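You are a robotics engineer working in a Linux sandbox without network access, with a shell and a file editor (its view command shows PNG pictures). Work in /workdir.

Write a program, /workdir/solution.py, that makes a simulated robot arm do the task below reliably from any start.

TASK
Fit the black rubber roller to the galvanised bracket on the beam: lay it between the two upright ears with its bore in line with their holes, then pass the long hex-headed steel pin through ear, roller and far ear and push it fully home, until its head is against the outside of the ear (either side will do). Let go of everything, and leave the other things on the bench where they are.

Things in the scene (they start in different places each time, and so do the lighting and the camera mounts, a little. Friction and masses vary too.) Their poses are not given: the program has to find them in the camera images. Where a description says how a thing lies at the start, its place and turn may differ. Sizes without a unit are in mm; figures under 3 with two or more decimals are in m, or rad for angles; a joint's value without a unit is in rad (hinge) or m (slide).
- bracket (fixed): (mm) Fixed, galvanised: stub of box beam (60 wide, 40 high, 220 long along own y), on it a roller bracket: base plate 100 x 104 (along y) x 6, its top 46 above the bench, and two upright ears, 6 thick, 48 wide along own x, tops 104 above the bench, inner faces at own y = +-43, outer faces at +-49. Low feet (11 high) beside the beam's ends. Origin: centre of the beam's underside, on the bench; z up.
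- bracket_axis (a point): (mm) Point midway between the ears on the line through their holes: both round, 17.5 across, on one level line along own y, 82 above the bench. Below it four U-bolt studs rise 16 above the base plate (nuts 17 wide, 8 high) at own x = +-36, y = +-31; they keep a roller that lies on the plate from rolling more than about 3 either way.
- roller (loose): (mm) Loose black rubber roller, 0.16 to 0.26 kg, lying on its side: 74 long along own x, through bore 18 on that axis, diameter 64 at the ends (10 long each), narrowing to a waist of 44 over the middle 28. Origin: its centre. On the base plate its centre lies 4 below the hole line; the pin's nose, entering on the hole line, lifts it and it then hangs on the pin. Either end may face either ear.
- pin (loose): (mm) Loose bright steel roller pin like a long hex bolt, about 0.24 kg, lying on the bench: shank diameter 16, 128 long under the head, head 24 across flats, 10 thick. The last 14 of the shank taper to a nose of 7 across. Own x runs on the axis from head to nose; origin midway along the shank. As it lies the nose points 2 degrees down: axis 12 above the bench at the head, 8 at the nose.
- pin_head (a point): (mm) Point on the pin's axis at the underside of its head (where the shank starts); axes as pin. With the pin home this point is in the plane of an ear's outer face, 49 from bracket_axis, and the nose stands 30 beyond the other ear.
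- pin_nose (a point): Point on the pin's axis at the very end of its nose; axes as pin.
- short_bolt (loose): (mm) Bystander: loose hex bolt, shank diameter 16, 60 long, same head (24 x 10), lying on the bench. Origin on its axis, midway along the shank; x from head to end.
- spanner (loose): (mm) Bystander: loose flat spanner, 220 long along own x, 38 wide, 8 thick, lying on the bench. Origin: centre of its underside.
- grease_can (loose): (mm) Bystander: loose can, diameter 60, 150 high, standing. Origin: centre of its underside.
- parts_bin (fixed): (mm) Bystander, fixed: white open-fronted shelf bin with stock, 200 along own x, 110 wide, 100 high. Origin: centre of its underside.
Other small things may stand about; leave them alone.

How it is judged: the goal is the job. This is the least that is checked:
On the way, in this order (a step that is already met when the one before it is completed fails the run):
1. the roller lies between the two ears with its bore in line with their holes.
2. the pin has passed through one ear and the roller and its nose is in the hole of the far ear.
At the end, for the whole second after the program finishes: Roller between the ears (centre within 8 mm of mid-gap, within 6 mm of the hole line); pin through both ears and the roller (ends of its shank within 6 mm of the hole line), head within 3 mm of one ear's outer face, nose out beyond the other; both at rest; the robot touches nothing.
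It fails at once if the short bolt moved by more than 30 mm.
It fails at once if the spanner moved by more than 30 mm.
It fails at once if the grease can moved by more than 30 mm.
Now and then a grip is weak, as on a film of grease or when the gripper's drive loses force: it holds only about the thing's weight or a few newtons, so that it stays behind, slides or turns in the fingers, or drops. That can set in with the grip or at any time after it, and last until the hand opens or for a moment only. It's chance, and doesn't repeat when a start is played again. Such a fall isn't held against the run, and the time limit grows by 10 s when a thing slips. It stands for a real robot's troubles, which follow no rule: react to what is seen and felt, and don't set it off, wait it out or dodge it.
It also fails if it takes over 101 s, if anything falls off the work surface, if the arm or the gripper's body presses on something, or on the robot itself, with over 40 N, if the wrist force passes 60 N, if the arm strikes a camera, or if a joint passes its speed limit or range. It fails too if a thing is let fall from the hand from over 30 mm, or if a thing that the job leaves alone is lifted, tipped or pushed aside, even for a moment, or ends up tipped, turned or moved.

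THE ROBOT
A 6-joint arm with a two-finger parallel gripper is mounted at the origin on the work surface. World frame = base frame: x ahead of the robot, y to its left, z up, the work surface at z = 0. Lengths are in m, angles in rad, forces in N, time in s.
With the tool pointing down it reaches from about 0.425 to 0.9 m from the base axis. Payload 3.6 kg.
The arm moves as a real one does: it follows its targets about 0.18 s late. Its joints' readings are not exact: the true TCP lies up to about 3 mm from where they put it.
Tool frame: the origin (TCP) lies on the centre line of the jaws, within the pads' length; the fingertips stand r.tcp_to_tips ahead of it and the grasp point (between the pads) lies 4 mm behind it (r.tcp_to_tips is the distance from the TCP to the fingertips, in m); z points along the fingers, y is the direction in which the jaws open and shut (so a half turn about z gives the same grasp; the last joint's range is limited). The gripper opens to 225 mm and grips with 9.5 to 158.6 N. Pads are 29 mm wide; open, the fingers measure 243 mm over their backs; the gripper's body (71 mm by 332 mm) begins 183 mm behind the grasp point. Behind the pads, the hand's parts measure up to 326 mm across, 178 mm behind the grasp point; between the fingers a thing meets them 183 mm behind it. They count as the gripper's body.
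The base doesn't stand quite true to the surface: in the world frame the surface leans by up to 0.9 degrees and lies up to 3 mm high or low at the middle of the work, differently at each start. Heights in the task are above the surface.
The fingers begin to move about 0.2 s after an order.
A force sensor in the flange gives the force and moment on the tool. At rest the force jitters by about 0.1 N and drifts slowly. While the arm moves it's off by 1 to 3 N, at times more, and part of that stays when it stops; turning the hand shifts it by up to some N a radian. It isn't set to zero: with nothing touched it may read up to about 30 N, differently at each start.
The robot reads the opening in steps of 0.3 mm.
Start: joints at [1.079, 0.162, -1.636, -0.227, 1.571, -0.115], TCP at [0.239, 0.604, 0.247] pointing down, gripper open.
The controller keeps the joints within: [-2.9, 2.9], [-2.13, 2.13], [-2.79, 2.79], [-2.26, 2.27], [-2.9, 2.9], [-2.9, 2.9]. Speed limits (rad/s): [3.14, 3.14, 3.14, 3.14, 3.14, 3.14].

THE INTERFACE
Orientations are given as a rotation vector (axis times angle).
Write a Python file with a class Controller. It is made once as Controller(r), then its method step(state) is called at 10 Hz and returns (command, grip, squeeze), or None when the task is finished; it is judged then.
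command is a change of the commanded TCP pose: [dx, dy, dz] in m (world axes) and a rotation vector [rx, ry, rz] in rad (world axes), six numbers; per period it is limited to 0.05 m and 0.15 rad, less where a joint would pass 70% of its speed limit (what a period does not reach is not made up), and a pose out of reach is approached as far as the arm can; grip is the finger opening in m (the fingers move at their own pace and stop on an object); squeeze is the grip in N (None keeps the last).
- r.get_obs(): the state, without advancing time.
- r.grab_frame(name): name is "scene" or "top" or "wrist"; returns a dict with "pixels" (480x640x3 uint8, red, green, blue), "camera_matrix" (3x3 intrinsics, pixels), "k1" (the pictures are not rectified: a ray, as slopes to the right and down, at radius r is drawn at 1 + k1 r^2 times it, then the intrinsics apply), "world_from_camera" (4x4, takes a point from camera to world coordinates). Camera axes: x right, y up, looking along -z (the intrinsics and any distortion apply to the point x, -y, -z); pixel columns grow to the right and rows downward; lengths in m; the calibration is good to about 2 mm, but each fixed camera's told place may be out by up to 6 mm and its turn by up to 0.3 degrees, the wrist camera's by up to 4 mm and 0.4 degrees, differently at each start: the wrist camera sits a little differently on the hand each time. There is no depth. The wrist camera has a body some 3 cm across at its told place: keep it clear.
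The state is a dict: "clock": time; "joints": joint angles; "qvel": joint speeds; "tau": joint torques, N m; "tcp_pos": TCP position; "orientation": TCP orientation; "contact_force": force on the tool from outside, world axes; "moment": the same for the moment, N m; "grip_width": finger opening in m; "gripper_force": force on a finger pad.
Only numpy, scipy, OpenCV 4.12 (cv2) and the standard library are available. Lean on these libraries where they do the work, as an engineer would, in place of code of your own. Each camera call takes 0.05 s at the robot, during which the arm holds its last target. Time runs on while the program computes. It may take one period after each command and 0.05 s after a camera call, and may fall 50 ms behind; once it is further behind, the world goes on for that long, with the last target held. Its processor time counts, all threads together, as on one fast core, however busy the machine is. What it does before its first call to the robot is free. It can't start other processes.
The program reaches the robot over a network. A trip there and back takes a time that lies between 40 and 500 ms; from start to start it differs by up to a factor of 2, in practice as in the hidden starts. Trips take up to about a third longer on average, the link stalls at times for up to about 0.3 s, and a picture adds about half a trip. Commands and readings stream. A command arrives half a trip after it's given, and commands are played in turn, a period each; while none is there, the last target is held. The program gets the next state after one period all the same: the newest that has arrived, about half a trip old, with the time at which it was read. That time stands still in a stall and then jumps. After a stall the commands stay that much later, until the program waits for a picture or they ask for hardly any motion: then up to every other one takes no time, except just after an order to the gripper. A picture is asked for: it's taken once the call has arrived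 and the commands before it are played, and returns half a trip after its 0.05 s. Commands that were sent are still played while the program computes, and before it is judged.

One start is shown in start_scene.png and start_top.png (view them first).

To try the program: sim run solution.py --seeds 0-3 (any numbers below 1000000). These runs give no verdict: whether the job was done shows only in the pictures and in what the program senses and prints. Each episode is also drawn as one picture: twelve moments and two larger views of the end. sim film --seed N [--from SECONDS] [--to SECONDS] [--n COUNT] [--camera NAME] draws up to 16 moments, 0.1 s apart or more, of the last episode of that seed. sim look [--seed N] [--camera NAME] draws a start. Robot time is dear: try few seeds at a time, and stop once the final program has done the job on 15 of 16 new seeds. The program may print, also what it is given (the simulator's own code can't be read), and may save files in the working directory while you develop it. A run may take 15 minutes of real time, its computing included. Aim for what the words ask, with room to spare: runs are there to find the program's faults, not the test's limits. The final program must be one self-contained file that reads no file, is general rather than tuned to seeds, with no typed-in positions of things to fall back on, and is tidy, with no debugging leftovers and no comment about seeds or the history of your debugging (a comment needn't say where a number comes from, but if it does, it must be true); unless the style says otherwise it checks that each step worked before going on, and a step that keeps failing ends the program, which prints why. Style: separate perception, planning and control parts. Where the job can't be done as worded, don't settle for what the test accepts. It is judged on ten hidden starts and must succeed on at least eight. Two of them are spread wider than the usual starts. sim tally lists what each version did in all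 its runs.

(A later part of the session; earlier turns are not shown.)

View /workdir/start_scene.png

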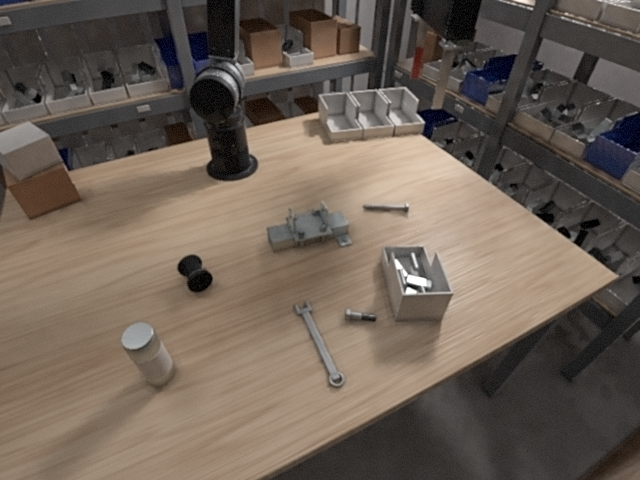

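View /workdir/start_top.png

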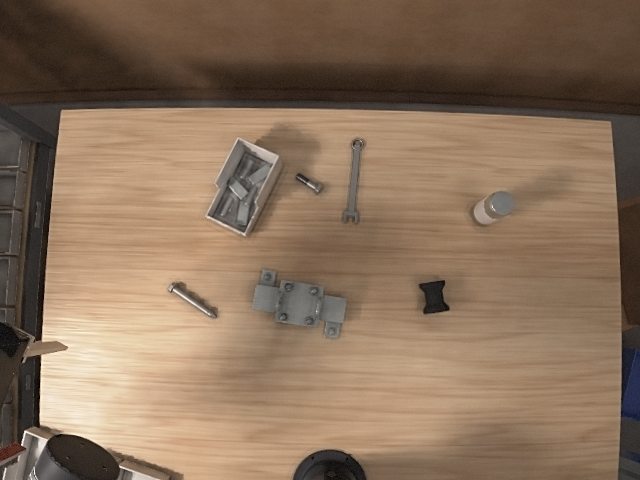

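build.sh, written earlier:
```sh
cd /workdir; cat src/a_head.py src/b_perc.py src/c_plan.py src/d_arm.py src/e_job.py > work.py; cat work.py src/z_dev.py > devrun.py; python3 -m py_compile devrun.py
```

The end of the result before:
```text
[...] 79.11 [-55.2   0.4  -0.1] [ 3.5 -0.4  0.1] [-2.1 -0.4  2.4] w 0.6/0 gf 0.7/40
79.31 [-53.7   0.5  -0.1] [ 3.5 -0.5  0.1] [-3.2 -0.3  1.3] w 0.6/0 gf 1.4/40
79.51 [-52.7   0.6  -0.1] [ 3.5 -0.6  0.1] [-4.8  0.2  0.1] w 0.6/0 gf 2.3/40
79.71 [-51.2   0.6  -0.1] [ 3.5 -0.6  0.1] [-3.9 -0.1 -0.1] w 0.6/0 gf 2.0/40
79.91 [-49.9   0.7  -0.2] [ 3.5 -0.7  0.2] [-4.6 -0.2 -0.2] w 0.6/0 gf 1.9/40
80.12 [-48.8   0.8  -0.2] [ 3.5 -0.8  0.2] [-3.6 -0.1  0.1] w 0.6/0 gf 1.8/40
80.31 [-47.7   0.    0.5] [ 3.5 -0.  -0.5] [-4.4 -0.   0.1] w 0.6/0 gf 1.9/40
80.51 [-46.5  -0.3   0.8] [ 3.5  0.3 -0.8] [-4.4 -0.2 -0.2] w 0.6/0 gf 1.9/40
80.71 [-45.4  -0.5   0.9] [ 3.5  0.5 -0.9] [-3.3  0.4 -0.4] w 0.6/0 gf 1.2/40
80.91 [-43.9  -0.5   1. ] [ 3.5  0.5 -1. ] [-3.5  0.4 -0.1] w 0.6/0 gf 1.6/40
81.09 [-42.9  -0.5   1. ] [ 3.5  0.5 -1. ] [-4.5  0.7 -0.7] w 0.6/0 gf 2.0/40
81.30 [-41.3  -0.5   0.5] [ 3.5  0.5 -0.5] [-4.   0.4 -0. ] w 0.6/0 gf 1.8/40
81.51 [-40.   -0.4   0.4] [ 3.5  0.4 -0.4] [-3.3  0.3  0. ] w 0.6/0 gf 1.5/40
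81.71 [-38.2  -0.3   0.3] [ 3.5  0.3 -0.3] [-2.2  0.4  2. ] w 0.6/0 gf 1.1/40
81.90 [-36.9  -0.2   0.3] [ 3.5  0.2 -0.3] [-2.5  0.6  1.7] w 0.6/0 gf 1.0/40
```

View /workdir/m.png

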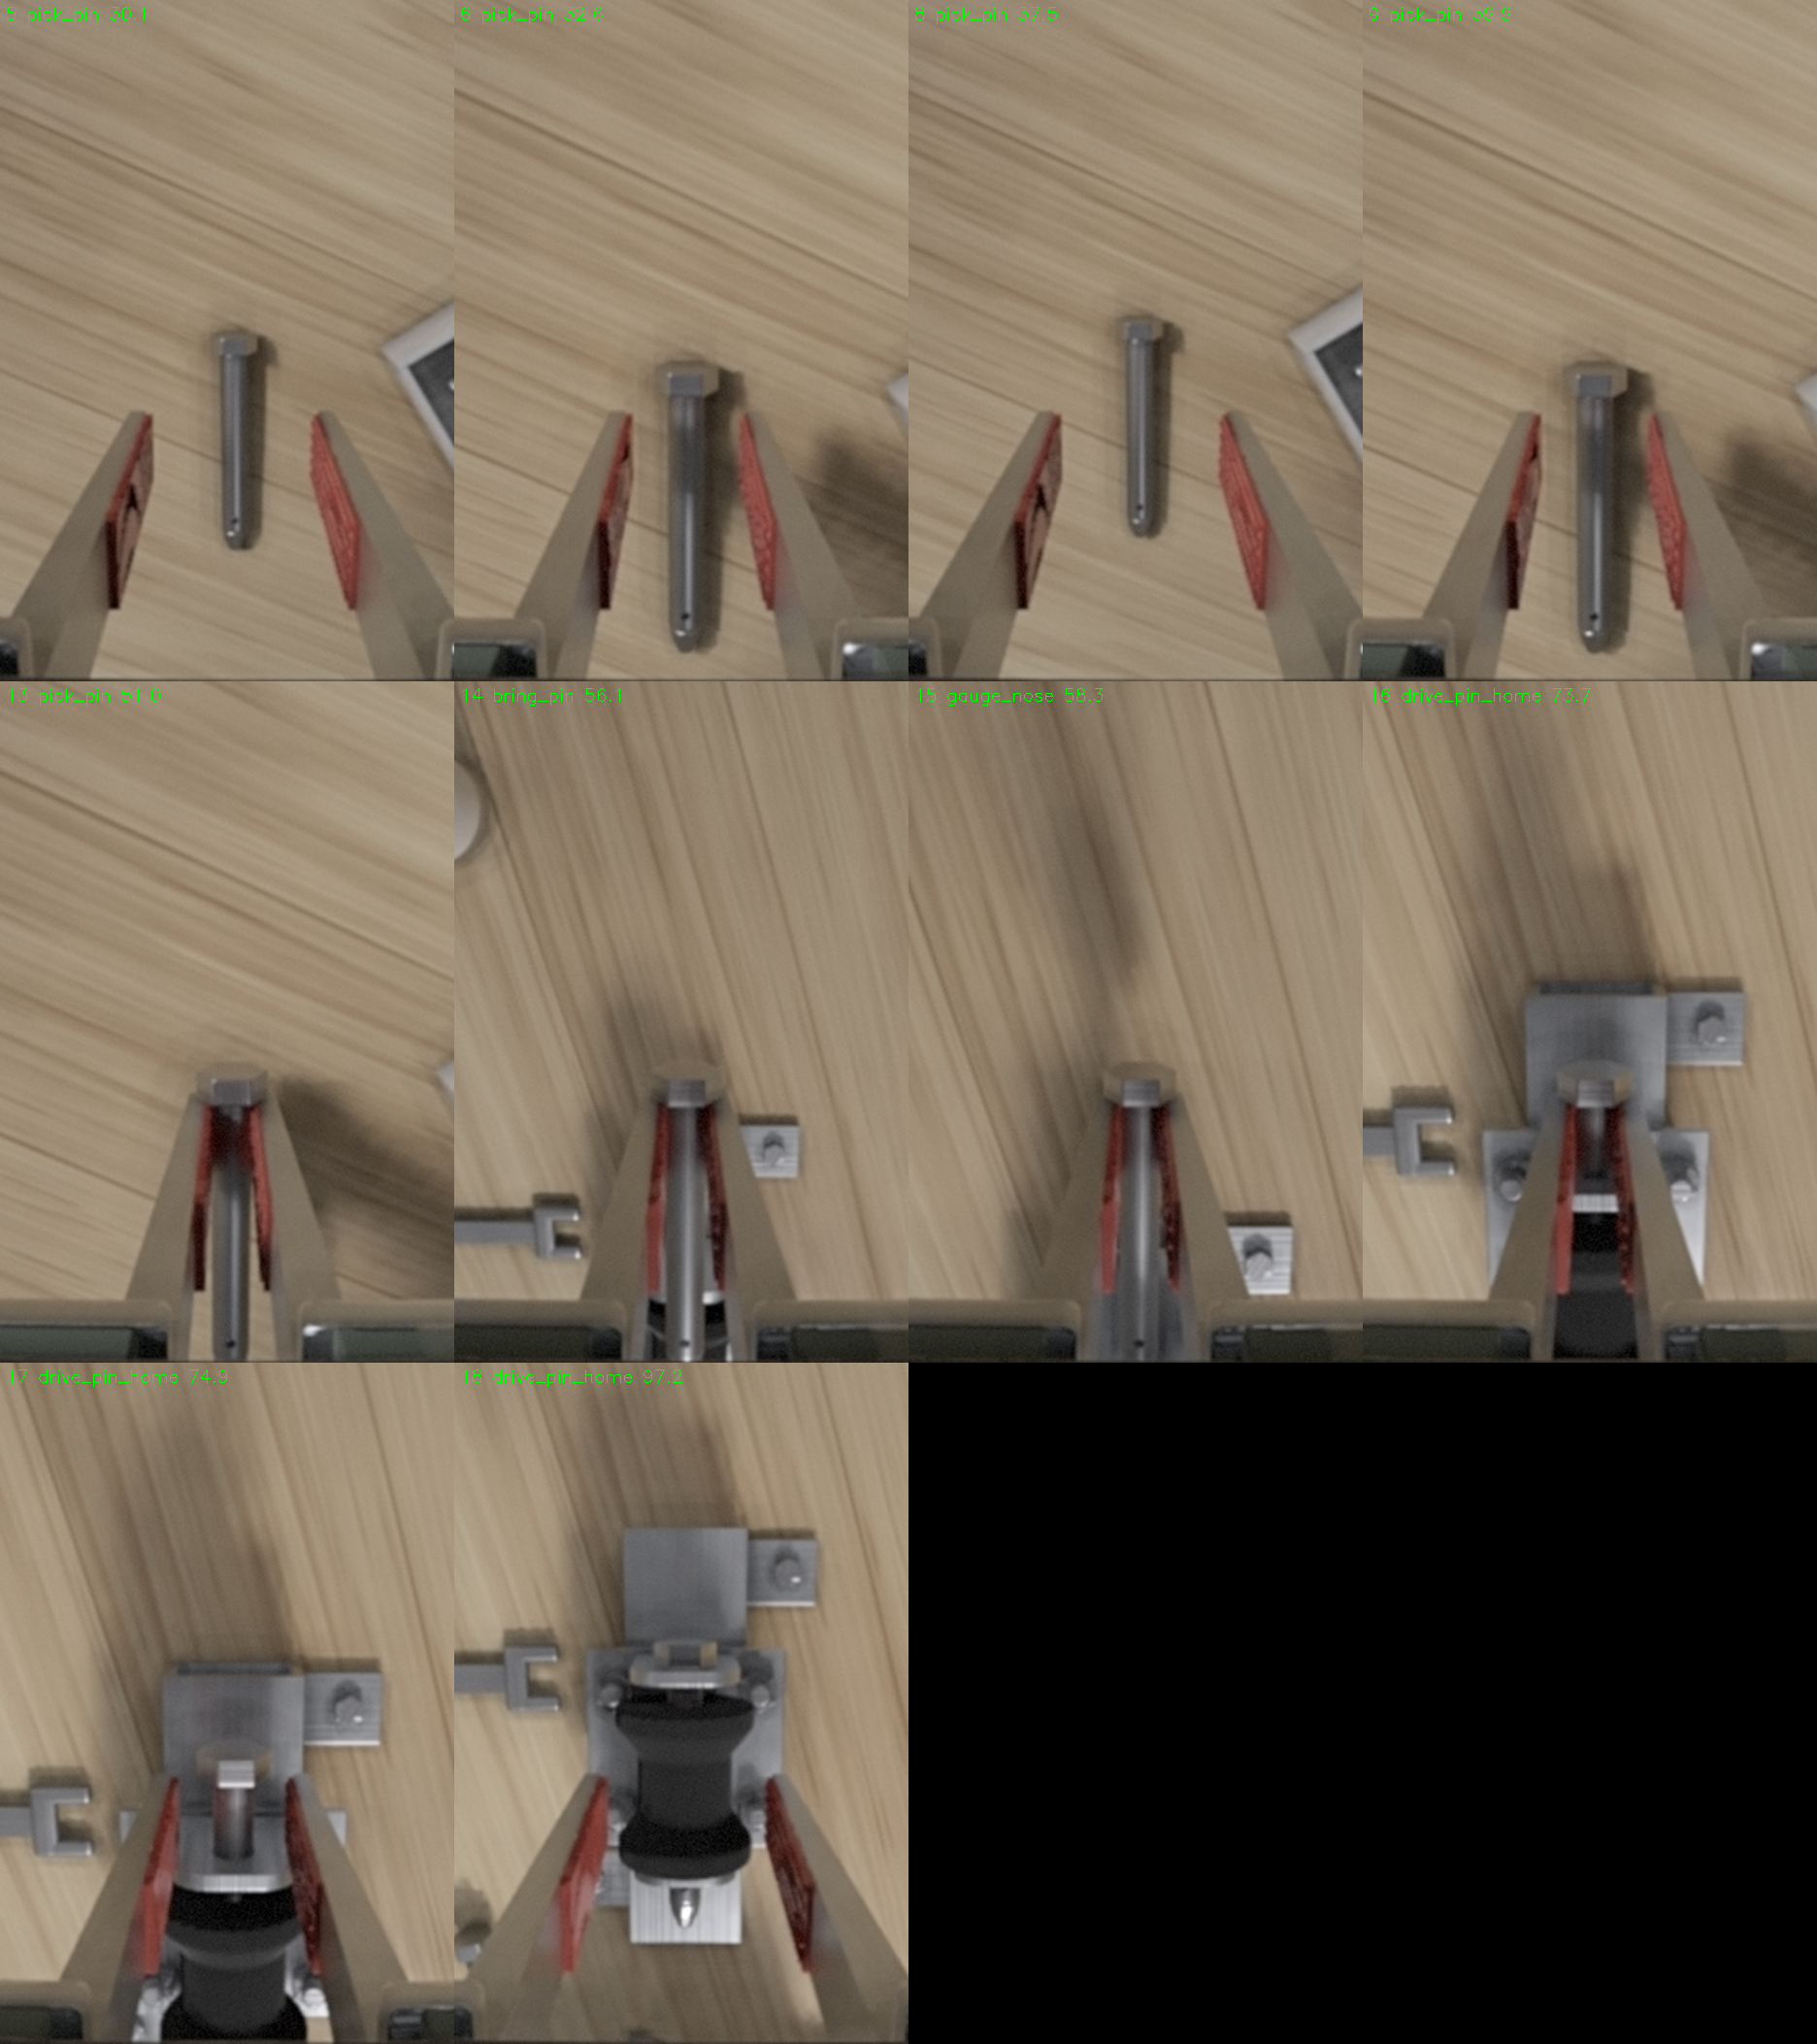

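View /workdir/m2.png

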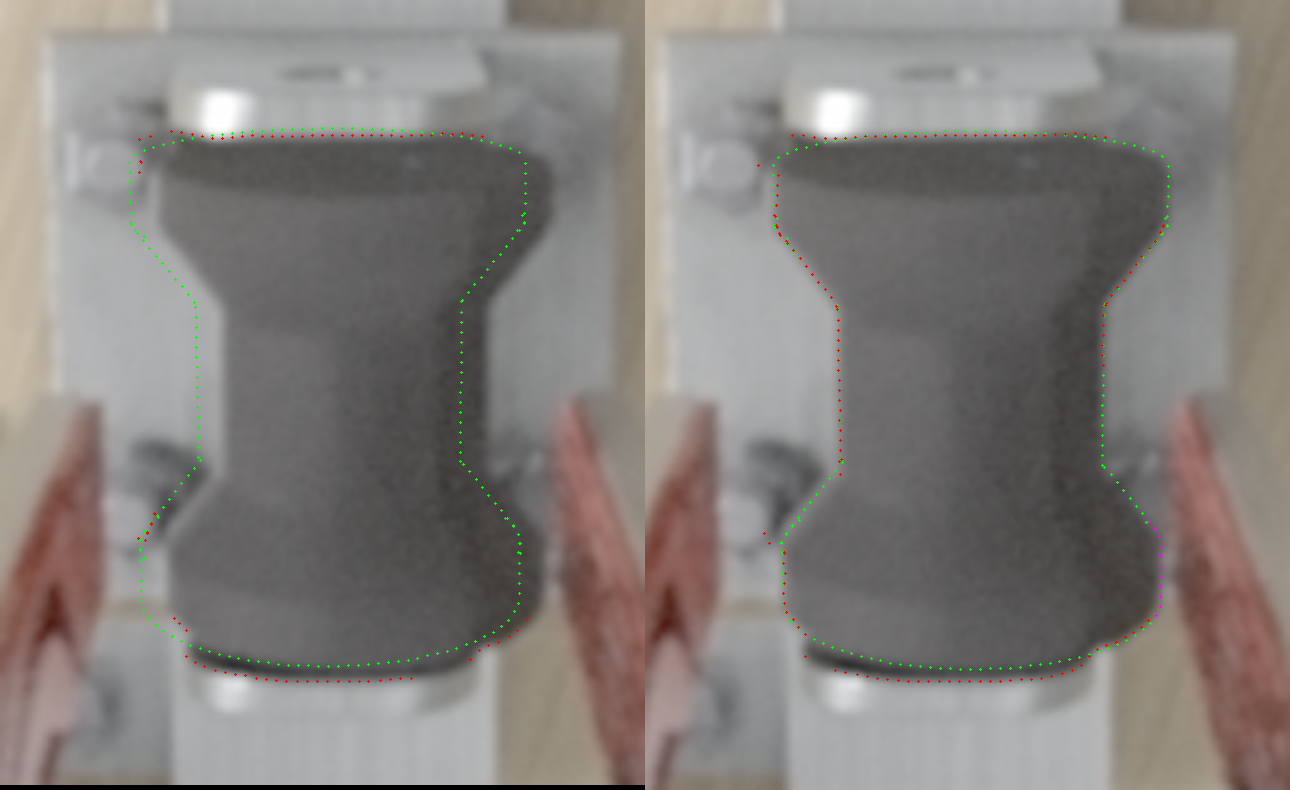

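```bash
cd /workdir; python3 vs.py data/r_621_39.pkl 83 95 h | awk 'NR<14||NR%15==0'; python3 - <<'E'
s=open('src/b_perc.py').read()
s=s.replace("and which pixels are not the thing.","which pixels may be the thing,\n# and which may be its background.")
s=s.replace("    return signal, (signal / (colours.sum(-1) + 30) > 0.045) & (colours[..., 0] < 1.55 * colours[..., 1])","    wood = (signal / (colours.sum(-1) + 30) > 0.045) & (colours[..., 0] < 1.55 * colours[..., 1])\n    return signal, ~wood, wood")
s=s.replace("return 100 * (1 - grey), grey < 0.5","return 100 * (1 - grey), grey > 0.5, grey < 0.5")
s=s.replace("    return signal, signal > 1.35 * np.percentile(lightness(sample(view.rgb, inside)), 40) + 8","    darkest, lightest = np.percentile(lightness(sample(view.rgb, inside)), (20, 60))\n    return signal, signal < min(1.5 * lightest + 15, 110), signal > 1.35 * darkest + 12")
s=s.replace("return green - 0.5 * red, green > 0.77 * red","return green - 0.5 * red, green < 0.77 * red, green > 0.77 * red")
s=s.replace("signal, is_outside = contrast","signal, is_inside, is_outside = contrast").replace("& ~is_outside[:, :-2 * side]","& is_inside[:, :-2 * side]")
open('src/b_perc.py','w').write(s)

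s=open('src/d_arm.py').read()
a=s.index("    def lift_off"); b=s.index("    def rise")
s=s[:a]+s[b:]
a=s.index("    def feel("); b=s.index("    def slide_in")
s=s[:a]+'''    def feel(self, direction, distance, speed, threshold, zero=None):
        """Advance until something resists: the hand's pose at that moment, or None if nothing did.

        The target never runs far ahead of the newest reading, which bounds the force however late
        the readings are.
        """
        zero = self.resting_force if zero is None else zero
        start = self.target
        advance, gained, gained_at = 0.0, 0.0, self.clock
        while True:
            progress = (self.state["tcp_pos"] - start[:3, 3]) @ direction
            if progress > gained + 0.3 * MM:
                gained, gained_at = progress, self.clock
            if (zero - self.state["contact_force"]) @ direction > threshold or self.clock > gained_at + 2.0:
                self.target = moved(start, progress * direction)
                return self.measured
            if advance == distance and progress > distance - max(1 * MM, speed * LAG):
                return None
            advance = max(advance, min(advance + speed * PERIOD, max(progress, 0) + speed * LAG, distance))
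            self.target = moved(start, advance * direction)
            yield from self.tick()

'''+s[b:]
s=s.replace("zero = np.mean(self.forces, 0)","zero = self.resting_force").replace("progress + 0.4 * speed_at(offset[0])","progress + speed_at(offset[0]) * LAG")
s=s.replace('''    def update(self, state):''','''    @property
    def resting_force(self):
        return np.mean(self.forces, 0)

    def update(self, state):''')
s=s.replace("OPENING_FORCE = 100.0","OPENING_FORCE = 100.0\nLAG = 0.4  # seconds of travel by which a feeling motion may lead the newest reading")
open('src/d_arm.py','w').write(s)

s=open('src/e_job.py').read()
s=s.replace("        yield from arm.lift_off()\n","")
s=s.replace("PIN_SQUEEZE = 40.0","PIN_SQUEEZE = 70.0\nNOSE_STIFFNESS = 2.5 / MM  # of the held pin's nose, up and down")
a=s.index("        before, now = ("); b=s.index("    def measure_bracket")
s=s[:a]+'''        fit = refine(part, laid_on(surface, part, place), [high], (4, 2, 2))
        self.dbg_locate = fit.support, surface
        if fit.support < 0.5:
            raise StepFailed(f"the {part.name}'s outline does not fit the picture")
        self.places[part.name] = fit.pose
        return low

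'''+s[b:]
s=s.replace('''        yield from self.locate(ROLLER_PART, roller_grasp, ROLLER_OPENING, 60 * MM)
        yield from arm.move(roller_grasp(self.places["roller"]), 0.15)''','''        view = yield from self.locate(ROLLER_PART, roller_grasp, ROLLER_OPENING, 60 * MM)
        now = refine(ROLLER_PART, self.places["roller"], [view], (6, 3, 2))
        self.dbg_rnow = inverse(self.places["roller"]) @ now.pose, now.support
        if now.support < 0.5 or np.linalg.norm(now.pose[:3, 3] - self.places["roller"][:3, 3]) > 4 * MM:
            raise StepFailed("the roller does not lie still")
        yield from arm.move(roller_grasp(now.pose), 0.15)''')
s=s.replace('''        touched = yield from arm.feel(-UP, 12 * MM, 8 * MM, 2.2 * MM, 3)
''','''        zero = arm.resting_force
        touched = yield from arm.feel(-UP, 11.5 * MM, 6 * MM, 3)
        if touched is None:
            touched = yield from arm.feel(-UP, 7 * MM, 3 * MM, 2, zero)
''')
s=s.replace('''        pin = pin @ shift(x=-(pin_end_offset(view, pin, TAIL_X, 3 * MM, 7 * MM) or 0.0))
''','''        self.dbg_tail = offset = pin_end_offset(view, pin, TAIL_X, 4 * MM, 8 * MM)
        if offset is not None:
            pin = pin @ shift(x=-offset)
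''')
s=s.replace("arm.feel(-UP, 9 * MM, 3 * MM, 1.0 * MM, 2.0)","arm.feel(-UP, 11 * MM, 4 * MM, threshold)").replace("        touched = yield from arm.feel(-UP, 11 * MM, 4","        threshold = 1.8\n        touched = yield from arm.feel(-UP, 11 * MM, 4")
s=s.replace("@ toe)[2, 3]","@ toe)[2, 3] + threshold / NOSE_STIFFNESS").replace("self.hand_for(touching), 3.5 * MM","self.hand_for(touching), 4.5 * MM")
s=s.replace("return 7 * MM if meets_edge else 14 * MM","return 9 * MM if meets_edge else 16 * MM")
s=s.replace("            yield from self.drive_pin_home()\n","").replace('"thread the pin", self.thread_pin','"fit the pin", self.fit_pin')
s=s.replace('''    def thread_pin(self, attempt):
        """From the bench until the pin is far enough in to stay there by itself."""
''','''    def fit_pin(self, attempt):
''').replace("        yield from self.enter()\n","        yield from self.enter()\n        yield from self.drive_pin_home()\n")
a=s.index("    def drive_pin_home"); b=s.index("class Controller")
s=s[:a]+'''    def upright_hand(self, x, z):
        """The hand square to the bracket, at a place in the hole's frame, turned as it is now."""
        hand = self.hole @ shift(x=x, z=z) @ turn(x=np.pi)
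        return hand if hand[:3, 0] @ self.arm.target[:3, 0] > 0 else hand @ turn(z=np.pi)

    def push_head(self, depth):
        """Let go, shut the fingers behind the head and push it; returns the depth at which the pin stopped."""
        arm = self.arm
        for allowance in np.array([5, 35, 65, 100]) * MM:
            yield from arm.open(PIN_OPENING)
            start = depth - HOME - HEAD_THICKNESS - PAD_HALF_WIDTH - allowance
            yield from arm.move(self.upright_hand(start, -PUSH_DROP), 0.15)
            yield from arm.settle()
            if (yield from arm.close(PIN_SQUEEZE)) < 3 * MM:
                break
            print("The pin is further out than the hand put it.")
        else:
            raise GaveUp("the fingers cannot get behind the pin's head")
        stop = yield from arm.feel(self.hole[:3, 0], -start - PAD_HALF_WIDTH, 16 * MM, 12)
        if stop is None:
            return None
        yield from arm.settle()
        return HOME + HEAD_THICKNESS + PAD_HALF_WIDTH + (inverse(self.hole) @ stop)[0, 3]

    def regrip_pin(self, depth):
        """Take hold of a pin whose nose has sagged below the far hole, level it and feed it on."""
        arm = self.arm
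        yield from arm.move(moved(arm.target, -3 * MM * self.hole[:3, 0]), 0.05)
        yield from arm.open(PIN_OPENING)
        yield from arm.move(self.upright_hand(min(depth, FULL_GRIP_DEPTH) - NOSE_X + PIN_GRASP_X, -PUSH_DROP), 0.1)
        yield from arm.settle()
        yield from arm.grip(SHANK_DIAMETER, PIN_SQUEEZE)
        back = self.hole @ shift(x=-6 * MM) @ inverse(self.hole)
        yield from arm.move(back @ arm.target, 0.02)
        level = self.hole @ turn(y=-SAG) @ inverse(self.hole)
        yield from arm.follow(path_in(arm.target, level @ arm.target, 1.0))
        return (yield from self.advance_pin(depth - 6 * MM, FULL_GRIP_DEPTH))

    def drive_pin_home(self):
        depth = (inverse(self.hole) @ self.arm.measured @ self.pin_in_hand)[0, 3] + NOSE_X
        for _ in range(3):
            depth = yield from self.push_head(depth)
            if depth is None or depth > HOME + 5 * MM:
                raise StepFailed("the pin is not in the bracket")
            if depth > HOME - 3 * MM:
                return
            print(f"The pin stopped {(HOME - depth) / MM:.0f} mm short of home.")
            if depth < FULL_GRIP_DEPTH:
                depth = yield from self.regrip_pin(depth)
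        raise GaveUp("the pin will not go home")

    def withdraw(self):
        arm = self.arm
        yield from arm.move(moved(arm.target, -10 * MM * self.hole[:3, 0]), 0.08)
        arm.preset(ROLLER_OPENING)
        yield from arm.rise(0.14)
        yield from arm.move(at_height(self.upright_hand(EAR_OUTER, 0), 0.14))
        if not (yield from self.roller_is_seated()):
            raise GaveUp("the roller is not seen on the pin")


'''+s[b:]
open('src/e_job.py','w').write(s)
s=open('src/c_plan.py').read()
s=s.replace("\n# Depths of the pin","PUSH_DROP = 8 * MM  # of the TCP below the hole line when the shut fingers push the head\nSAG = np.radians(2.5)  # of a loose pin whose nose lies in the roller's bore\n\n# Depths of the pin")
s=s.replace('''def straight_path(start, goal, speed):
    offset = goal[:3, 3] - start[:3, 3]
    spin = rotvec_of(inverse(start) @ goal)
    distance = np.linalg.norm(offset)
''','''def path_in(start, goal, duration):
    offset = goal[:3, 3] - start[:3, 3]
    spin = rotvec_of(inverse(start) @ goal)
    return [moved(start @ pose(rotvec=t * spin), t * offset) for t in ease(duration)]


def straight_path(start, goal, speed):
    distance = np.linalg.norm(goal[:3, 3] - start[:3, 3])
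    angle = np.linalg.norm(rotvec_of(inverse(start) @ goal))
''')
a=s.index("    duration = max(1.5 * distance / speed, np.sqrt(6 * distance / STR"); b=s.index("def swing_path")
s=s[:a]+'''    return path_in(start, goal, max(1.5 * distance / speed, np.sqrt(6 * distance / STRAIGHT_ACCELERATION),
                                    1.5 * angle / SPIN))


'''+s[b:]
open('src/c_plan.py','w').write(s)
E
python3 t5.py data/r_646_74.pkl data/r_621_39.pkl data/r_645_75.pkl; python3 t3.py | head -19 | cut -c1-70; sh build.sh && sim run devrun.py --seeds 1,3,4
```

```text
83.01 [-28.4  -0.    0.1] [ 3.5  0.  -0.1] [0. 0. 0.] w 0.6/0 gf 1.0/40
83.12 [-27.5  -0.    0.1] [ 3.5  0.  -0.1] [0.2 0.7 0.1] w 0.6/0 gf 1.0/40
83.22 [-26.7  -0.    0.1] [ 3.5  0.  -0.1] [ 0.6  0.4 -0.2] w 0.6/0 gf 1.0/40
83.31 [-26.1  -0.    0.1] [ 3.5  0.  -0.1] [ 0.5  0.4 -0.2] w 0.6/0 gf 0.9/40
83.41 [-25.3  -0.    0.1] [ 3.5  0.  -0.1] [ 0.5  0.4 -0.6] w 0.6/0 gf 0.9/40
83.51 [-24.5  -0.1   0.1] [ 3.5  0.1 -0.1] [ 0.7 -0.1 -0.1] w 0.6/0 gf 0.9/40
83.61 [-24.   -0.1   0.1] [ 3.5  0.1 -0.1] [-0.2  0.7  0.3] w 0.6/0 gf 1.4/40
83.70 [-23.9  -0.1   0.1] [ 3.5  0.1 -0.1] [-2.5  1.4  0.4] w 0.6/0 gf 2.5/40
83.81 [-24.   -0.1   0.2] [ 3.5  0.1 -0.2] [-5.1  2.2  1.1] w 0.6/0 gf 3.9/40
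83.90 [-23.9  -0.1   0.1] [ 3.5  0.1 -0.1] [-7.4  2.5  1.6] w 0.6/0 gf 4.8/40
83.91 [-23.9  -0.1   0.2] [ 3.5  0.1 -0.2] [-7.5  2.4  1.9] w 0.6/0 gf 4.9/40
84.11 [-23.9  -0.1   0.2] [ 3.5  0.1 -0.2] [-8.8  1.   1.3] w 0.6/0 gf 5.6/40
84.21 [-23.9  -0.    0.1] [ 3.5  0.  -0.1] [-9.1  1.   1.3] w 0.6/0 gf 5.7/40
84.41 [-23.9  -0.1   0.2] [ 3.5  0.1 -0.2] [-9.2  1.   1.3] w 0.6/0 gf 5.7/40
85.91 [-23.9  -0.1   0.2] [ 3.5  0.1 -0.2] [-9.2  1.1  1.3] w 0.6/0 gf 5.8/40
87.40 [-23.9  -0.1   0.2] [ 3.6  0.1 -0.2] [-9.2  1.   1. ] w 0.6/0 gf 5.8/40
88.91 [-23.9  -0.    0.2] [ 3.6  0.  -0.2] [-9.3  0.9  1.2] w 0.6/0 gf 5.8/40
90.41 [-23.9  -0.    0.2] [ 3.5  0.  -0.2] [-9.   1.2  1.4] w 0.6/0 gf 5.8/40
91.91 [-23.9  -0.    0.2] [ 3.6  0.  -0.2] [-9.3  1.   1.4] w 0.6/0 gf 5.8/40
93.40 [-23.9  -0.    0.2] [ 3.6  0.  -0.2] [-9.2  1.   1.3] w 0.6/0 gf 5.8/40
94.91 [-29.6  -0.3  -0.1] [-0.2  0.2 43.2] [ 2.6 -0.4  0.1] w 0.6/62 gf 0.0/100
[ 0.68 -1.04  0.    0.    0.   -0.03] 0.7777777777777778
[ 1.22  1.52  0.    0.    0.   -3.11] 0.78125
[ 0.68  4.4   0.   -0.    0.    0.05] 0.8548387096774194
start_top.png [0.98 0.91 1.   0.89 0.77 0.73 0.97 0.82] 0.97 [0.4349 0
pics/look_1.png [0.89 0.9  1.   0.9  0.72 0.67 0.95 0.81] 0.94 [0.4877
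pics/look_2.png [0.96 0.88 1.   0.91 0.72 0.68 0.93 0.81] 0.93 [0.5291
pics/look_3.png [0.97 0.93 1.   0.91 0.75 0.72 0.97 0.74] 0.98 [0.5189
pics/look_4.png [0.94 0.9  1.   0.89 0.67 0.64 0.93 0.82] 0.92 [0.5569
pics/look_5.png [0.89 0.9  1.   0.81 0.74 0.72 0.9  0.79] 0.92 [ 0.518
pics/look_6.png [0.91 0.93 1.   0.91 0.8  0.81 0.97 0.74] 0.91 [ 0.539
pics/look_8.png [1.   0.92 1.   0.95 0.67 0.69 0.95 0.83] 1.09 [0.4887
pics/look_9.png [0.89 0.93 0.91 0.81 0.64 0.86 0.95 0.84] 1.05 [ 0.544
pics/look_10.png [0.9  0.89 1.   0.9  0.69 0.71 0.95 0.85] 0.93 [ 0.35
pics/look_11.png [0.99 0.91 1.   0.91 0.79 0.75 0.97 0.84] 0.92 [0.481
pics/look_12.png [0.92 0.91 1.   0.83 0.76 0.72 0.95 0.85] 1.04 [ 0.44
pics/look_13.png [1.   0.94 1.   0.79 0.73 0.74 1.   0.79] 0.94 [0.528
pics/look_14.png [1.   0.92 0.99 0.85 0.75 0.77 0.95 0.8 ] 0.86 [0.480
pics/look_15.png [0.97 0.89 0.97 0.71 0.76 0.81 1.   0.85] 1.01 [ 0.57
pics/look_16.png [1.   0.93 1.   0.85 0.78 0.78 1.   0.85] 0.89 [ 0.37
pics/look_17.png [0.89 0.94 0.98 0.93 0.67 0.65 0.93 0.84] 0.92 [0.369
pics/look_18.png [0.99 0.95 0.99 0.91 0.76 0.71 0.9  0.72] 0.92 [ 0.40
pics/look_19.png [0.99 0.91 1.   0.8  0.61 0.79 0.87 0.91] 0.98 [ 0.42
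seed 1: ran (65.98 s, 1.61 s of it while the program computed)
  peaks (forces smoothed over 0.04 s; joint_speed as a share of its limit): {'wrist_N': 22.42, 'joint_speed': 0.6}
  printed:
    side -1 {1: (22.0, 0, 0), -1: (0.0, 0, 0)} {'bracket': [642.32, 85.97, 0.0, 0.0, 0.0, 17.79], 'roller': [476.16, -441.97, 32.0, 0.0, 0.0, 26.93], 'spanner': [786.33, -170.62, 0.0, 0.0, 0.0, 2.44], 'pin': [487.85, 363.47, 10.0, 0.0, 1.9, 136.77]}
    measure_bracket 0.0-6.6 peak 11N 
        dbg_locate [1.0, [478.26, -452.25, -1.0, 0.39, 0.55, 0.0]]
        dbg_rnow [[-0.11, -0.11, 0.0, 0.0, 0.0, -0.14], 1.0]
    pick_roller 6.6-15.8 peak 12N 
        dbg_touch [0.09, 0.1, 0.59, 0.01, -0.02, 0.0]
    lay_roller 15.8-23.7 peak 14N 
        dbg_seat [[0.86, -2.51, 0.0, 0.0, 0.0, 0.49], 0.9048]
        dbg_locate [0.966, [491.3, 352.47, -1.32, -0.25, 0.95, -0.0]]
        dbg_tail -0.0002
        dbg_end -0.0002
    pick_pin 25.4-36.6 peak 12N 
        dbg_end 0.001
    bring_pin 36.6-41.6 peak 5N 
        dbg_bracket [[-2.62, 1.32, -0.0, 0.0, 0.0, 0.16], 0.9834]
        dbg_nose -0.0003
    gauge_nose 41.6-45.2 peak 3N 
    advance_pin 45.8-55.7 peak 4N 0.0961
    push_head 55.7-61.6 peak 20N 0.1272
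    drive_pin_home 55.7-61.6 peak 20N 
        dbg_seat [[3.31, -1.12, 0.0, 0.0, 0.0, 0.09], 0.9206]
    Done: the pin is home through both ears and the roller.
    data/r_643_75.pkl
seed 3: ran (69.71 s, 1.48 s of it while the program computed)
  peaks (forces smoothed over 0.04 s; joint_speed as a share of its limit): {'wrist_N': 40.19, 'joint_speed': 0.51}
  printed:
    side 1 {1: (0.0, 0, 0), -1: (0.0, 0, 0)} {'bracket': [514.18, -119.54, 0.0, 0.0, 0.0, 3.18], 'roller': [537.44, -393.12, 32.0, 0.0, 0.0, 23.98], 'spanner': [768.08, -135.72, 0.0, 0.0, 0.0, 155.45], 'pin': [492.29, 234.07, 10.0, 0.0, 1.9, 114.95]}
    measure_bracket 0.0-7.2 peak 5N 
        dbg_locate [1.0, [535.31, -389.24, -7.7, 0.09, -0.06, -0.0]]
        dbg_rnow [[0.11, -0.11, -0.0, 0.0, 0.0, -0.07], 1.0]
    pick_roller 7.2-16.9 peak 8N 
        dbg_touch [-0.36, -0.25, -1.5, 0.01, -0.03, -0.04]
    lay_roller 16.9-23.9 peak 12N 
        dbg_seat [[0.24, -4.11, -0.0, 0.0, 0.0, 0.65], 0.8889]
        dbg_locate [0.9669, [489.93, 235.5, -4.7, -0.17, -0.44, 0.0]]
        dbg_tail 0.0
        dbg_end 0.0008
    pick_pin 25.8-37.3 peak 5N 
        dbg_end -0.0005
    bring_pin 37.3-44.5 peak 5N 
        dbg_bracket [[0.85, -0.07, 0.0, -0.0, 0.0, -0.11], 0.9901]
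        dbg_nose 0.0026
    gauge_nose 44.5-47.7 peak 3N 
    advance_pin 48.3-59.0 peak 15N 0.0963
    push_head 59.0-65.2 peak 45N 0.1284
    drive_pin_home 59.0-65.2 peak 45N 
        dbg_seat [[4.74, -1.23, -0.0, 0.0, 0.0, 0.9], 1.0]
    Done: the pin is home through both ears and the roller.
    data/r_513_116.pkl
seed 4: ran (67.12 s, 1.59 s of it while the program computed)
  peaks (forces smoothed over 0.04 s; joint_speed as a share of its limit): {'wrist_N': 23.64, 'joint_speed': 0.54}
  printed:
    side -1 {1: (0.0, 0, 0), -1: (0.0, 0, 0)} {'bracket': [595.17, -66.53, 0.0, 0.0, 0.0, 163.03], 'roller': [616.06, -308.53, 32.0, 0.0, 0.0, 9.01], 'spanner': [830.37, -156.46, 0.0, 0.0, 0.0, 170.22], 'pin': [555.61, 223.91, 10.0, 0.0, 1.9, -32.45]}
    measure_bracket 0.0-7.3 peak 4N 
        dbg_locate [1.0, [619.66, -308.83, 0.56, -0.33, 0.11, -0.0]]
        dbg_rnow [[0.06, -0.13, 0.0, -0.0, 0.0, 0.01], 1.0]
    pick_roller 7.3-16.6 peak 9N 
        dbg_touch [0.25, 0.16, 0.19, -0.03, 0.01, -0.02]
    lay_roller 16.6-23.6 peak 18N 
        dbg_seat [[-0.75, 3.86, 0.0, 0.0, 0.0, -0.9], 0.8571]
        dbg_locate [0.9536, [557.29, 224.13, 1.58, -0.09, 0.33, -0.0]]
        dbg_tail -0.0002
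        dbg_end -0.001
    pick_pin 25.4-35.4 peak 11N 
        dbg_end -0.0007
    bring_pin 35.4-40.5 peak 7N 
        dbg_bracket [[-2.78, -0.29, 0.0, -0.0, 0.0, -0.09], 0.9832]
        dbg_nose 0.0013
    gauge_nose 40.5-44.2 peak 3N 
    advance_pin 44.8-56.0 peak 8N 0.0961
    push_head 56.0-62.5 peak 22N 0.1278
    drive_pin_home 56.0-62.5 peak 22N 
        dbg_seat [[4.27, -1.47, 0.0, 0.0, 0.0, -0.41], 0.9844]
    Done: the pin is home through both ears and the roller.
    data/r_599_67.pkl
seed 1 drawn, picture: /workdir/pics/film_17_1.png
seed 3 drawn, picture: /workdir/pics/film_17_3.png
seed 4 drawn, picture: /workdir/pics/film_17_4.png
3 run
```

View /workdir/pics/film_17_3.png

```bash
cd /workdir; python3 vs.py data/r_513_116.pkl 63.5 66 h; python3 vs.py data/r_513_116.pkl 22 24.6 h;  python3 vs.py data/r_513_116.pkl 46 59 h | awk 'NR%3==0'
```

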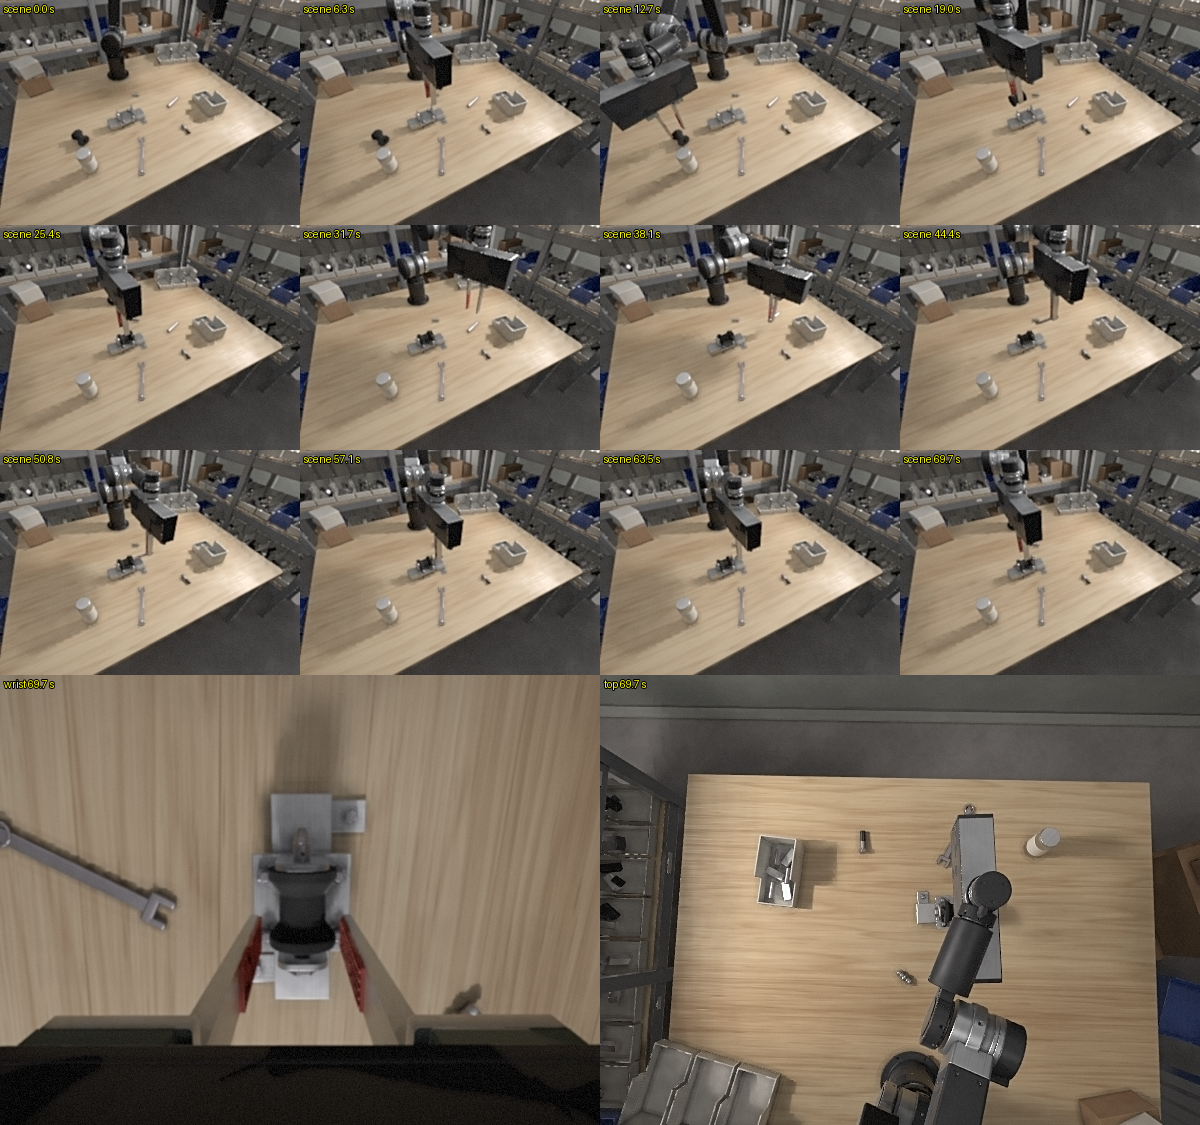

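```text
63.50 [-42.7  -0.1  -8.2] [6.4 0.1 0.2] [0. 0. 0.] w 0.6/0 gf 1.1/70
63.60 [-41.1   0.1  -8.1] [ 6.4 -0.1  0.1] [ 0.5 -0.5  0. ] w 0.6/0 gf 1.0/70
63.70 [-39.6   0.2  -8. ] [ 6.4 -0.2  0. ] [ 0.2 -0.7  0.5] w 0.6/0 gf 1.1/70
63.80 [-38.    0.3  -7.9] [ 6.4 -0.3 -0.1] [-0.1 -1.   0.6] w 0.6/0 gf 1.1/70
63.88 [-36.8   0.4  -7.9] [ 6.4 -0.4 -0.1] [ 0.7 -0.6  0.6] w 0.6/0 gf 1.1/70
64.00 [-35.    0.4  -7.8] [ 6.2 -0.4 -0.2] [ 0.6 -1.2  0.7] w 0.6/0 gf 1.1/70
64.09 [-33.5   0.5  -7.8] [ 6.4 -0.5 -0.2] [ 0.8 -0.4  0.5] w 0.6/0 gf 1.1/70
64.19 [-32.1   0.5  -7.7] [ 6.4 -0.5 -0.3] [ 0.6 -0.4  0.6] w 0.6/0 gf 1.2/70
64.29 [-30.6   0.6  -7.7] [ 6.4 -0.6 -0.3] [ 0.1 -0.8  0.6] w 0.6/0 gf 1.1/70
64.40 [-28.9   0.6  -7.7] [ 6.3 -0.6 -0.3] [ 1.  -0.6  1.1] w 0.6/0 gf 1.1/70
64.50 [-27.3   0.6  -7.7] [ 6.3 -0.6 -0.3] [ 0.5 -0.7  0.8] w 0.6/0 gf 1.1/70
64.59 [-25.7   0.6  -7.7] [ 6.3 -0.6 -0.3] [0.7 0.3 0.9] w 0.6/0 gf 1.0/70
64.70 [-24.1   0.3  -7.8] [ 6.3 -0.3 -0.2] [-1.8 -1.7  2. ] w 0.6/0 gf 3.4/70
64.79 [-24.1   0.3  -8. ] [-0.  -0.3 -0. ] [-15.7  -5.2  11.3] w 0.6/0 gf 9.2/70
64.91 [-24.    0.4  -8. ] [-0.  -0.4  0. ] [-23.8 -12.4  21.7] w 0.6/0 gf 13.3/70
64.98 [-24.    0.5  -8.1] [-0.1 -0.5  0.1] [-28.2 -15.6  25.9] w 0.6/0 gf 15.6/70
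65.10 [-24.    0.5  -8.1] [-0.  -0.5  0.1] [-26.9 -14.5  24.3] w 0.6/0 gf 14.9/70
65.18 [-24.1   0.6  -8.1] [-1.5 -0.6  0.1] [-14.   -6.8  14.7] w 0.6/0 gf 8.4/70
65.26 [-24.1   0.6  -8.1] [-4.9 -0.6  0.1] [-11.7  -5.2  13. ] w 0.6/0 gf 7.3/70
65.40 [-24.1   0.5  -8. ] [-8.4 -0.5  0. ] [-10.8  -4.3  12.3] w 0.6/0 gf 6.9/70
65.51 [-24.2   0.5  -8.1] [-9.9 -0.5  0.1] [-6.3 -2.5 10.1] w 0.6/0 gf 4.8/70
65.60 [-24.2   0.2  -8.1] [-9.9 -0.2  2.6] [1.2 0.8 3.5] w 0.6/62 gf 0.8/100
65.70 [-25.9   0.3  -8.1] [-8.2 -0.3  9.4] [3.  1.7 2. ] w 0.6/62 gf 0.0/100
65.81 [-29.4   0.8  -8.1] [-4.7 -0.7 19.2] [2.6 1.2 1.5] w 0.6/62 gf 0.0/100
65.90 [-31.3   1.   -7.8] [-2.8 -0.8 30.5] [3.4 2.1 2.5] w 0.6/62 gf 0.0/100
22.00 [50.  -0.6  0.2] [ 0.4 -0.2 -2.2] [0. 0. 0.] w 43.5/0 gf 75.3/25
22.09 [50.  -0.6 -0.3] [ 0.4 -0.3 -2.3] [ 0.2 -0.2 -0. ] w 43.5/0 gf 75.3/25
22.19 [50.  -0.6 -0.9] [ 0.4 -0.2 -2.3] [ 0.1 -0.2  0.3] w 43.5/0 gf 75.3/25
22.30 [50.  -0.6 -1.6] [ 0.5 -0.3 -2.2] [ 0.1 -0.4  0.4] w 43.5/0 gf 75.3/25
22.38 [50.  -0.6 -2. ] [ 0.4 -0.3 -2.4] [-0.3 -0.2  0.4] w 43.5/0 gf 75.3/25
22.50 [50.  -0.7 -2.8] [ 0.4 -0.2 -2.2] [ 0.1 -0.3  0.4] w 43.5/0 gf 75.3/25
22.59 [50.  -0.7 -3.3] [ 0.5 -0.2 -2.3] [ 0.3 -0.1  0.6] w 43.5/0 gf 75.3/25
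22.68 [50.  -0.7 -3.8] [ 0.5 -0.3 -2.4] [ 0.6 -0.5  0.4] w 43.5/0 gf 75.3/25
22.80 [50.  -0.7 -4.5] [ 0.4 -0.2 -2.2] [ 0.3 -0.1  0.3] w 43.5/0 gf 75.3/25
22.89 [50.  -0.7 -5.1] [ 0.5 -0.2 -2.3] [-0.1 -0.4  0.3] w 43.5/0 gf 75.3/25
22.98 [50.  -0.7 -5.6] [ 0.5 -0.2 -1.9] [-0.1  0.1  0.5] w 43.5/0 gf 75.3/25
23.10 [50.  -0.7 -6.4] [ 0.4 -0.2 -1.4] [-0.1 -0.3  0.2] w 43.5/0 gf 75.3/25
23.19 [50.  -0.7 -6.9] [ 0.5 -0.3 -1.2] [-0.   0.1  0.1] w 43.5/0 gf 75.3/25
23.27 [50.  -0.7 -7.3] [ 0.5 -0.2 -1.1] [-0.   0.2  0.1] w 43.5/0 gf 75.3/25
23.39 [50.1 -0.6 -7.5] [ 0.4 -0.3  0. ] [-0.  -1.7  4.4] w 43.5/62 gf 75.1/100
23.48 [50.1 -0.5 -7.6] [ 0.3 -0.4  0.1] [-0.3 -4.4  8.5] w 43.5/62 gf 74.9/100
23.59 [50.2 -0.2 -7.7] [ 0.2 -0.7  0.2] [-1.  -3.9  8.6] w 42.9/62 gf 150.3/100
23.70 [50.2 -0.2 -7.7] [ 0.2 -0.7  0.2] [-0.9 -4.   9. ] w 42.9/62 gf 150.4/100
23.79 [50.2 -0.2 -7.7] [ 0.2 -0.7  0.2] [0.2 0.9 0.5] w 47.4/62 gf 15.2/100
23.90 [50.2 -0.1 -7.7] [ 0.3 -0.8  2.7] [0.1 8.3 2.5] w 59.3/62 gf 12.3/100
23.99 [50.2 -0.1 -7.6] [ 0.3 -0.7  9.4] [-0.   5.7  2.8] w 61.5/62 gf 8.2/100
24.10 [50.2 -0.1 -7.7] [ 0.3 -0.7 19.2] [0.2 5.3 2.7] w 61.8/62 gf 7.4/100
24.19 [50.2 -0.1 -7.7] [ 0.2 -0.6 30.7] [-0.   5.5  2.5] w 62.0/62 gf 7.4/100
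24.29 [48.9 -2.9 -7.9] [ 1.4  2.2 43.1] [ 1.   2.2 -1.1] w 62.0/62 gf 2.3/100
24.38 [48.  -4.8 -4.3] [ 2.3  4.2 51.1] [ 0.  -0.2 -0.7] w 62.0/62 gf 0.0/100
24.48 [48.5 -3.5  6.6] [ 1.8  3.  49.9] [-0.5 -0.7  2.5] w 62.0/62 gf 0.0/100
24.60 [48.7 -3.  18.9] [ 1.6  2.5 44.3] [ 0.2 -0.1  2.8] w 62.0/62 gf 0.0/100
46.23 [-117.9   -1.1  -26.1] [-0.4 -0.1 -0.8] [0.1 0.2 0.6] w 15.0/0 gf 70.0/70
46.80 [-118.3   -1.1  -26.8] [ 0.   0.  -0.8] [0.3 0.1 0.2] w 15.0/0 gf 70.0/70
47.11 [-118.3   -1.1  -27.4] [ 0.1 -0.  -1.4] [0.1 0.1 0.2] w 15.0/0 gf 70.0/70
47.40 [-118.3   -1.1  -28.5] [ 0.1 -0.  -1.5] [ 0.  -0.2  0.6] w 15.0/0 gf 70.0/70
47.70 [-118.2   -1.   -29.5] [-0.  -0.2  2.2] [-0.  -0.1  2.5] w 15.0/0 gf 70.0/70
48.01 [-118.2   -0.9  -30.1] [-0.2 -0.2 22.5] [-0.3  0.9  4.5] w 15.0/0 gf 70.0/70
48.30 [-118.1   -3.6  -17. ] [-0.4  2.6 17.1] [-0.1  0.4  0.5] w 15.0/0 gf 70.0/70
48.61 [-118.7   -1.2   -1.4] [0.1 0.2 1.4] [-0.4 -0.1  0.3] w 15.0/0 gf 70.0/70
48.91 [-118.6   -1.1   -0.2] [1.  0.1 0.2] [-0.1  0.2 -0.1] w 15.0/0 gf 70.0/70
49.21 [-118.6   -1.1   -0.1] [3.7 0.1 0.1] [-0.1  0.2 -0.2] w 15.0/0 gf 70.0/70
49.49 [-117.5   -0.9    0.1] [ 3.7 -0.1 -0.1] [-0.3  0.1  0. ] w 15.0/0 gf 70.0/70
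49.79 [-114.9   -0.9    0.1] [ 3.7 -0.1 -0.1] [-0.4  0.1  0.1] w 15.0/0 gf 70.0/70
50.10 [-111.9   -0.8    0.2] [ 3.5 -0.2 -0.2] [-0.  0.  0.] w 15.0/0 gf 70.0/70
50.40 [-109.2   -0.7    0.3] [ 3.4 -0.3 -0.3] [-0.2  0.   0.2] w 15.0/0 gf 70.0/70
50.69 [-106.6   -0.5    0.5] [ 3.5 -0.5 -0.4] [-0.5  0.1 -0.4] w 15.0/0 gf 70.0/70
50.98 [-103.9   -0.2    0.5] [ 3.6 -0.8 -0.5] [-0.3 -0.2  0.1] w 15.0/0 gf 70.0/70
51.28 [-101.3   -1.    -0. ] [ 3.6 -0.   0. ] [-0.3  0.4 -0.2] w 15.0/0 gf 70.0/70
51.59 [-98.5  -1.   -0.1] [3.6 0.  0.1] [-0.8  0.2  0.4] w 15.0/0 gf 70.0/70
51.90 [-95.7  -1.    0.2] [ 3.5  0.  -0.1] [-0.9 -0.1 -0.1] w 15.0/0 gf 70.0/70
52.18 [-93.2  -0.8   0.3] [ 3.6 -0.2 -0.3] [-1.1 -0.1 -0.1] w 15.0/0 gf 70.0/70
52.50 [-90.2  -0.7   0.4] [ 3.4 -0.3 -0.4] [-1.2  0.1 -0.4] w 15.0/0 gf 70.0/70
52.80 [-87.5  -0.7   0.5] [ 4.  -0.3 -0.5] [-1.1  0.5 -0.5] w 15.0/0 gf 70.0/70
53.11 [-84.5  -1.2   0.1] [ 5.8  0.2 -0.1] [-1.4  0.3 -0.3] w 15.0/0 gf 70.0/70
53.38 [-80.4  -0.9   0.4] [ 6.5 -0.1 -0.4] [-0.9  0.1 -0.6] w 15.0/0 gf 70.0/70
53.70 [-75.4  -0.8   0.7] [ 6.4 -0.2 -0.7] [-0.7 -0.1 -0.8] w 15.0/0 gf 70.0/70
54.00 [-70.5  -0.7   0.9] [ 6.3 -0.3 -0.9] [-0.2 -0.3 -0.7] w 15.0/0 gf 70.0/70
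54.30 [-66.1  -1.    0.1] [ 6.5  0.  -0.1] [-0.7  1.   0.3] w 15.0/0 gf 70.0/70
54.61 [-61.2  -1.2  -0.1] [6.4 0.2 0.2] [-1.3  1.2  2.2] w 15.0/0 gf 70.0/70
54.91 [-56.5  -1.4  -0.3] [6.2 0.4 0.4] [-3.4  2.2  4.5] w 15.0/0 gf 70.0/70
55.19 [-53.1  -1.4  -0.4] [6.5 0.5 0.6] [-5.1  3.2  6.9] w 15.0/0 gf 70.0/70
55.49 [-49.1  -1.6  -0.4] [5.5 0.8 0.9] [-6.1  4.   9.3] w 15.0/0 gf 70.0/70
55.81 [-45.9  -1.8  -0.4] [3.8 1.3 1.2] [-6.3  6.5 10.8] w 15.0/0 gf 70.0/70
56.11 [-43.8  -1.7  -0.3] [2.9 1.6 1.3] [-4.7  5.3  9.4] w 15.0/0 gf 70.0/70
56.40 [-42.7  -1.4  -0.1] [5.2 1.4 1.4] [-4.   3.   7.9] w 15.0/0 gf 70.0/70
56.71 [-39.9  -1.2   0. ] [6.5 1.3 1.4] [-4.5  2.   7.4] w 15.0/0 gf 70.0/70
56.98 [-35.9  -0.7   0.5] [6.5 0.7 1. ] [-2.8 -2.4  2.4] w 15.0/0 gf 70.0/70
57.30 [-31.4  -0.4   0.9] [6.5 0.4 0.6] [-3.2 -3.5 -0.3] w 15.0/0 gf 70.0/70
57.60 [-27.   -0.4   1.1] [3.7 0.1 0.4] [-3.3 -4.3 -0.2] w 15.0/0 gf 70.0/70
57.90 [-23.8  -0.4   1.3] [3.3 0.1 0.3] [-2.3 -2.2 -1.4] w 15.0/0 gf 70.0/70
58.19 [-21.8  -0.5   1.5] [3.7 0.2 0.1] [-2.1 -1.  -2.5] w 15.0/0 gf 70.0/70
58.51 [-18.9  -0.8   1.2] [3.5 0.5 0.3] [-1.5  0.4 -2.1] w 15.0/0 gf 70.0/70
58.80 [-16.6  -1.    1. ] [1.6 0.7 0.5] [-1.8  0.3 -1.9] w 15.0/0 gf 70.0/70
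```

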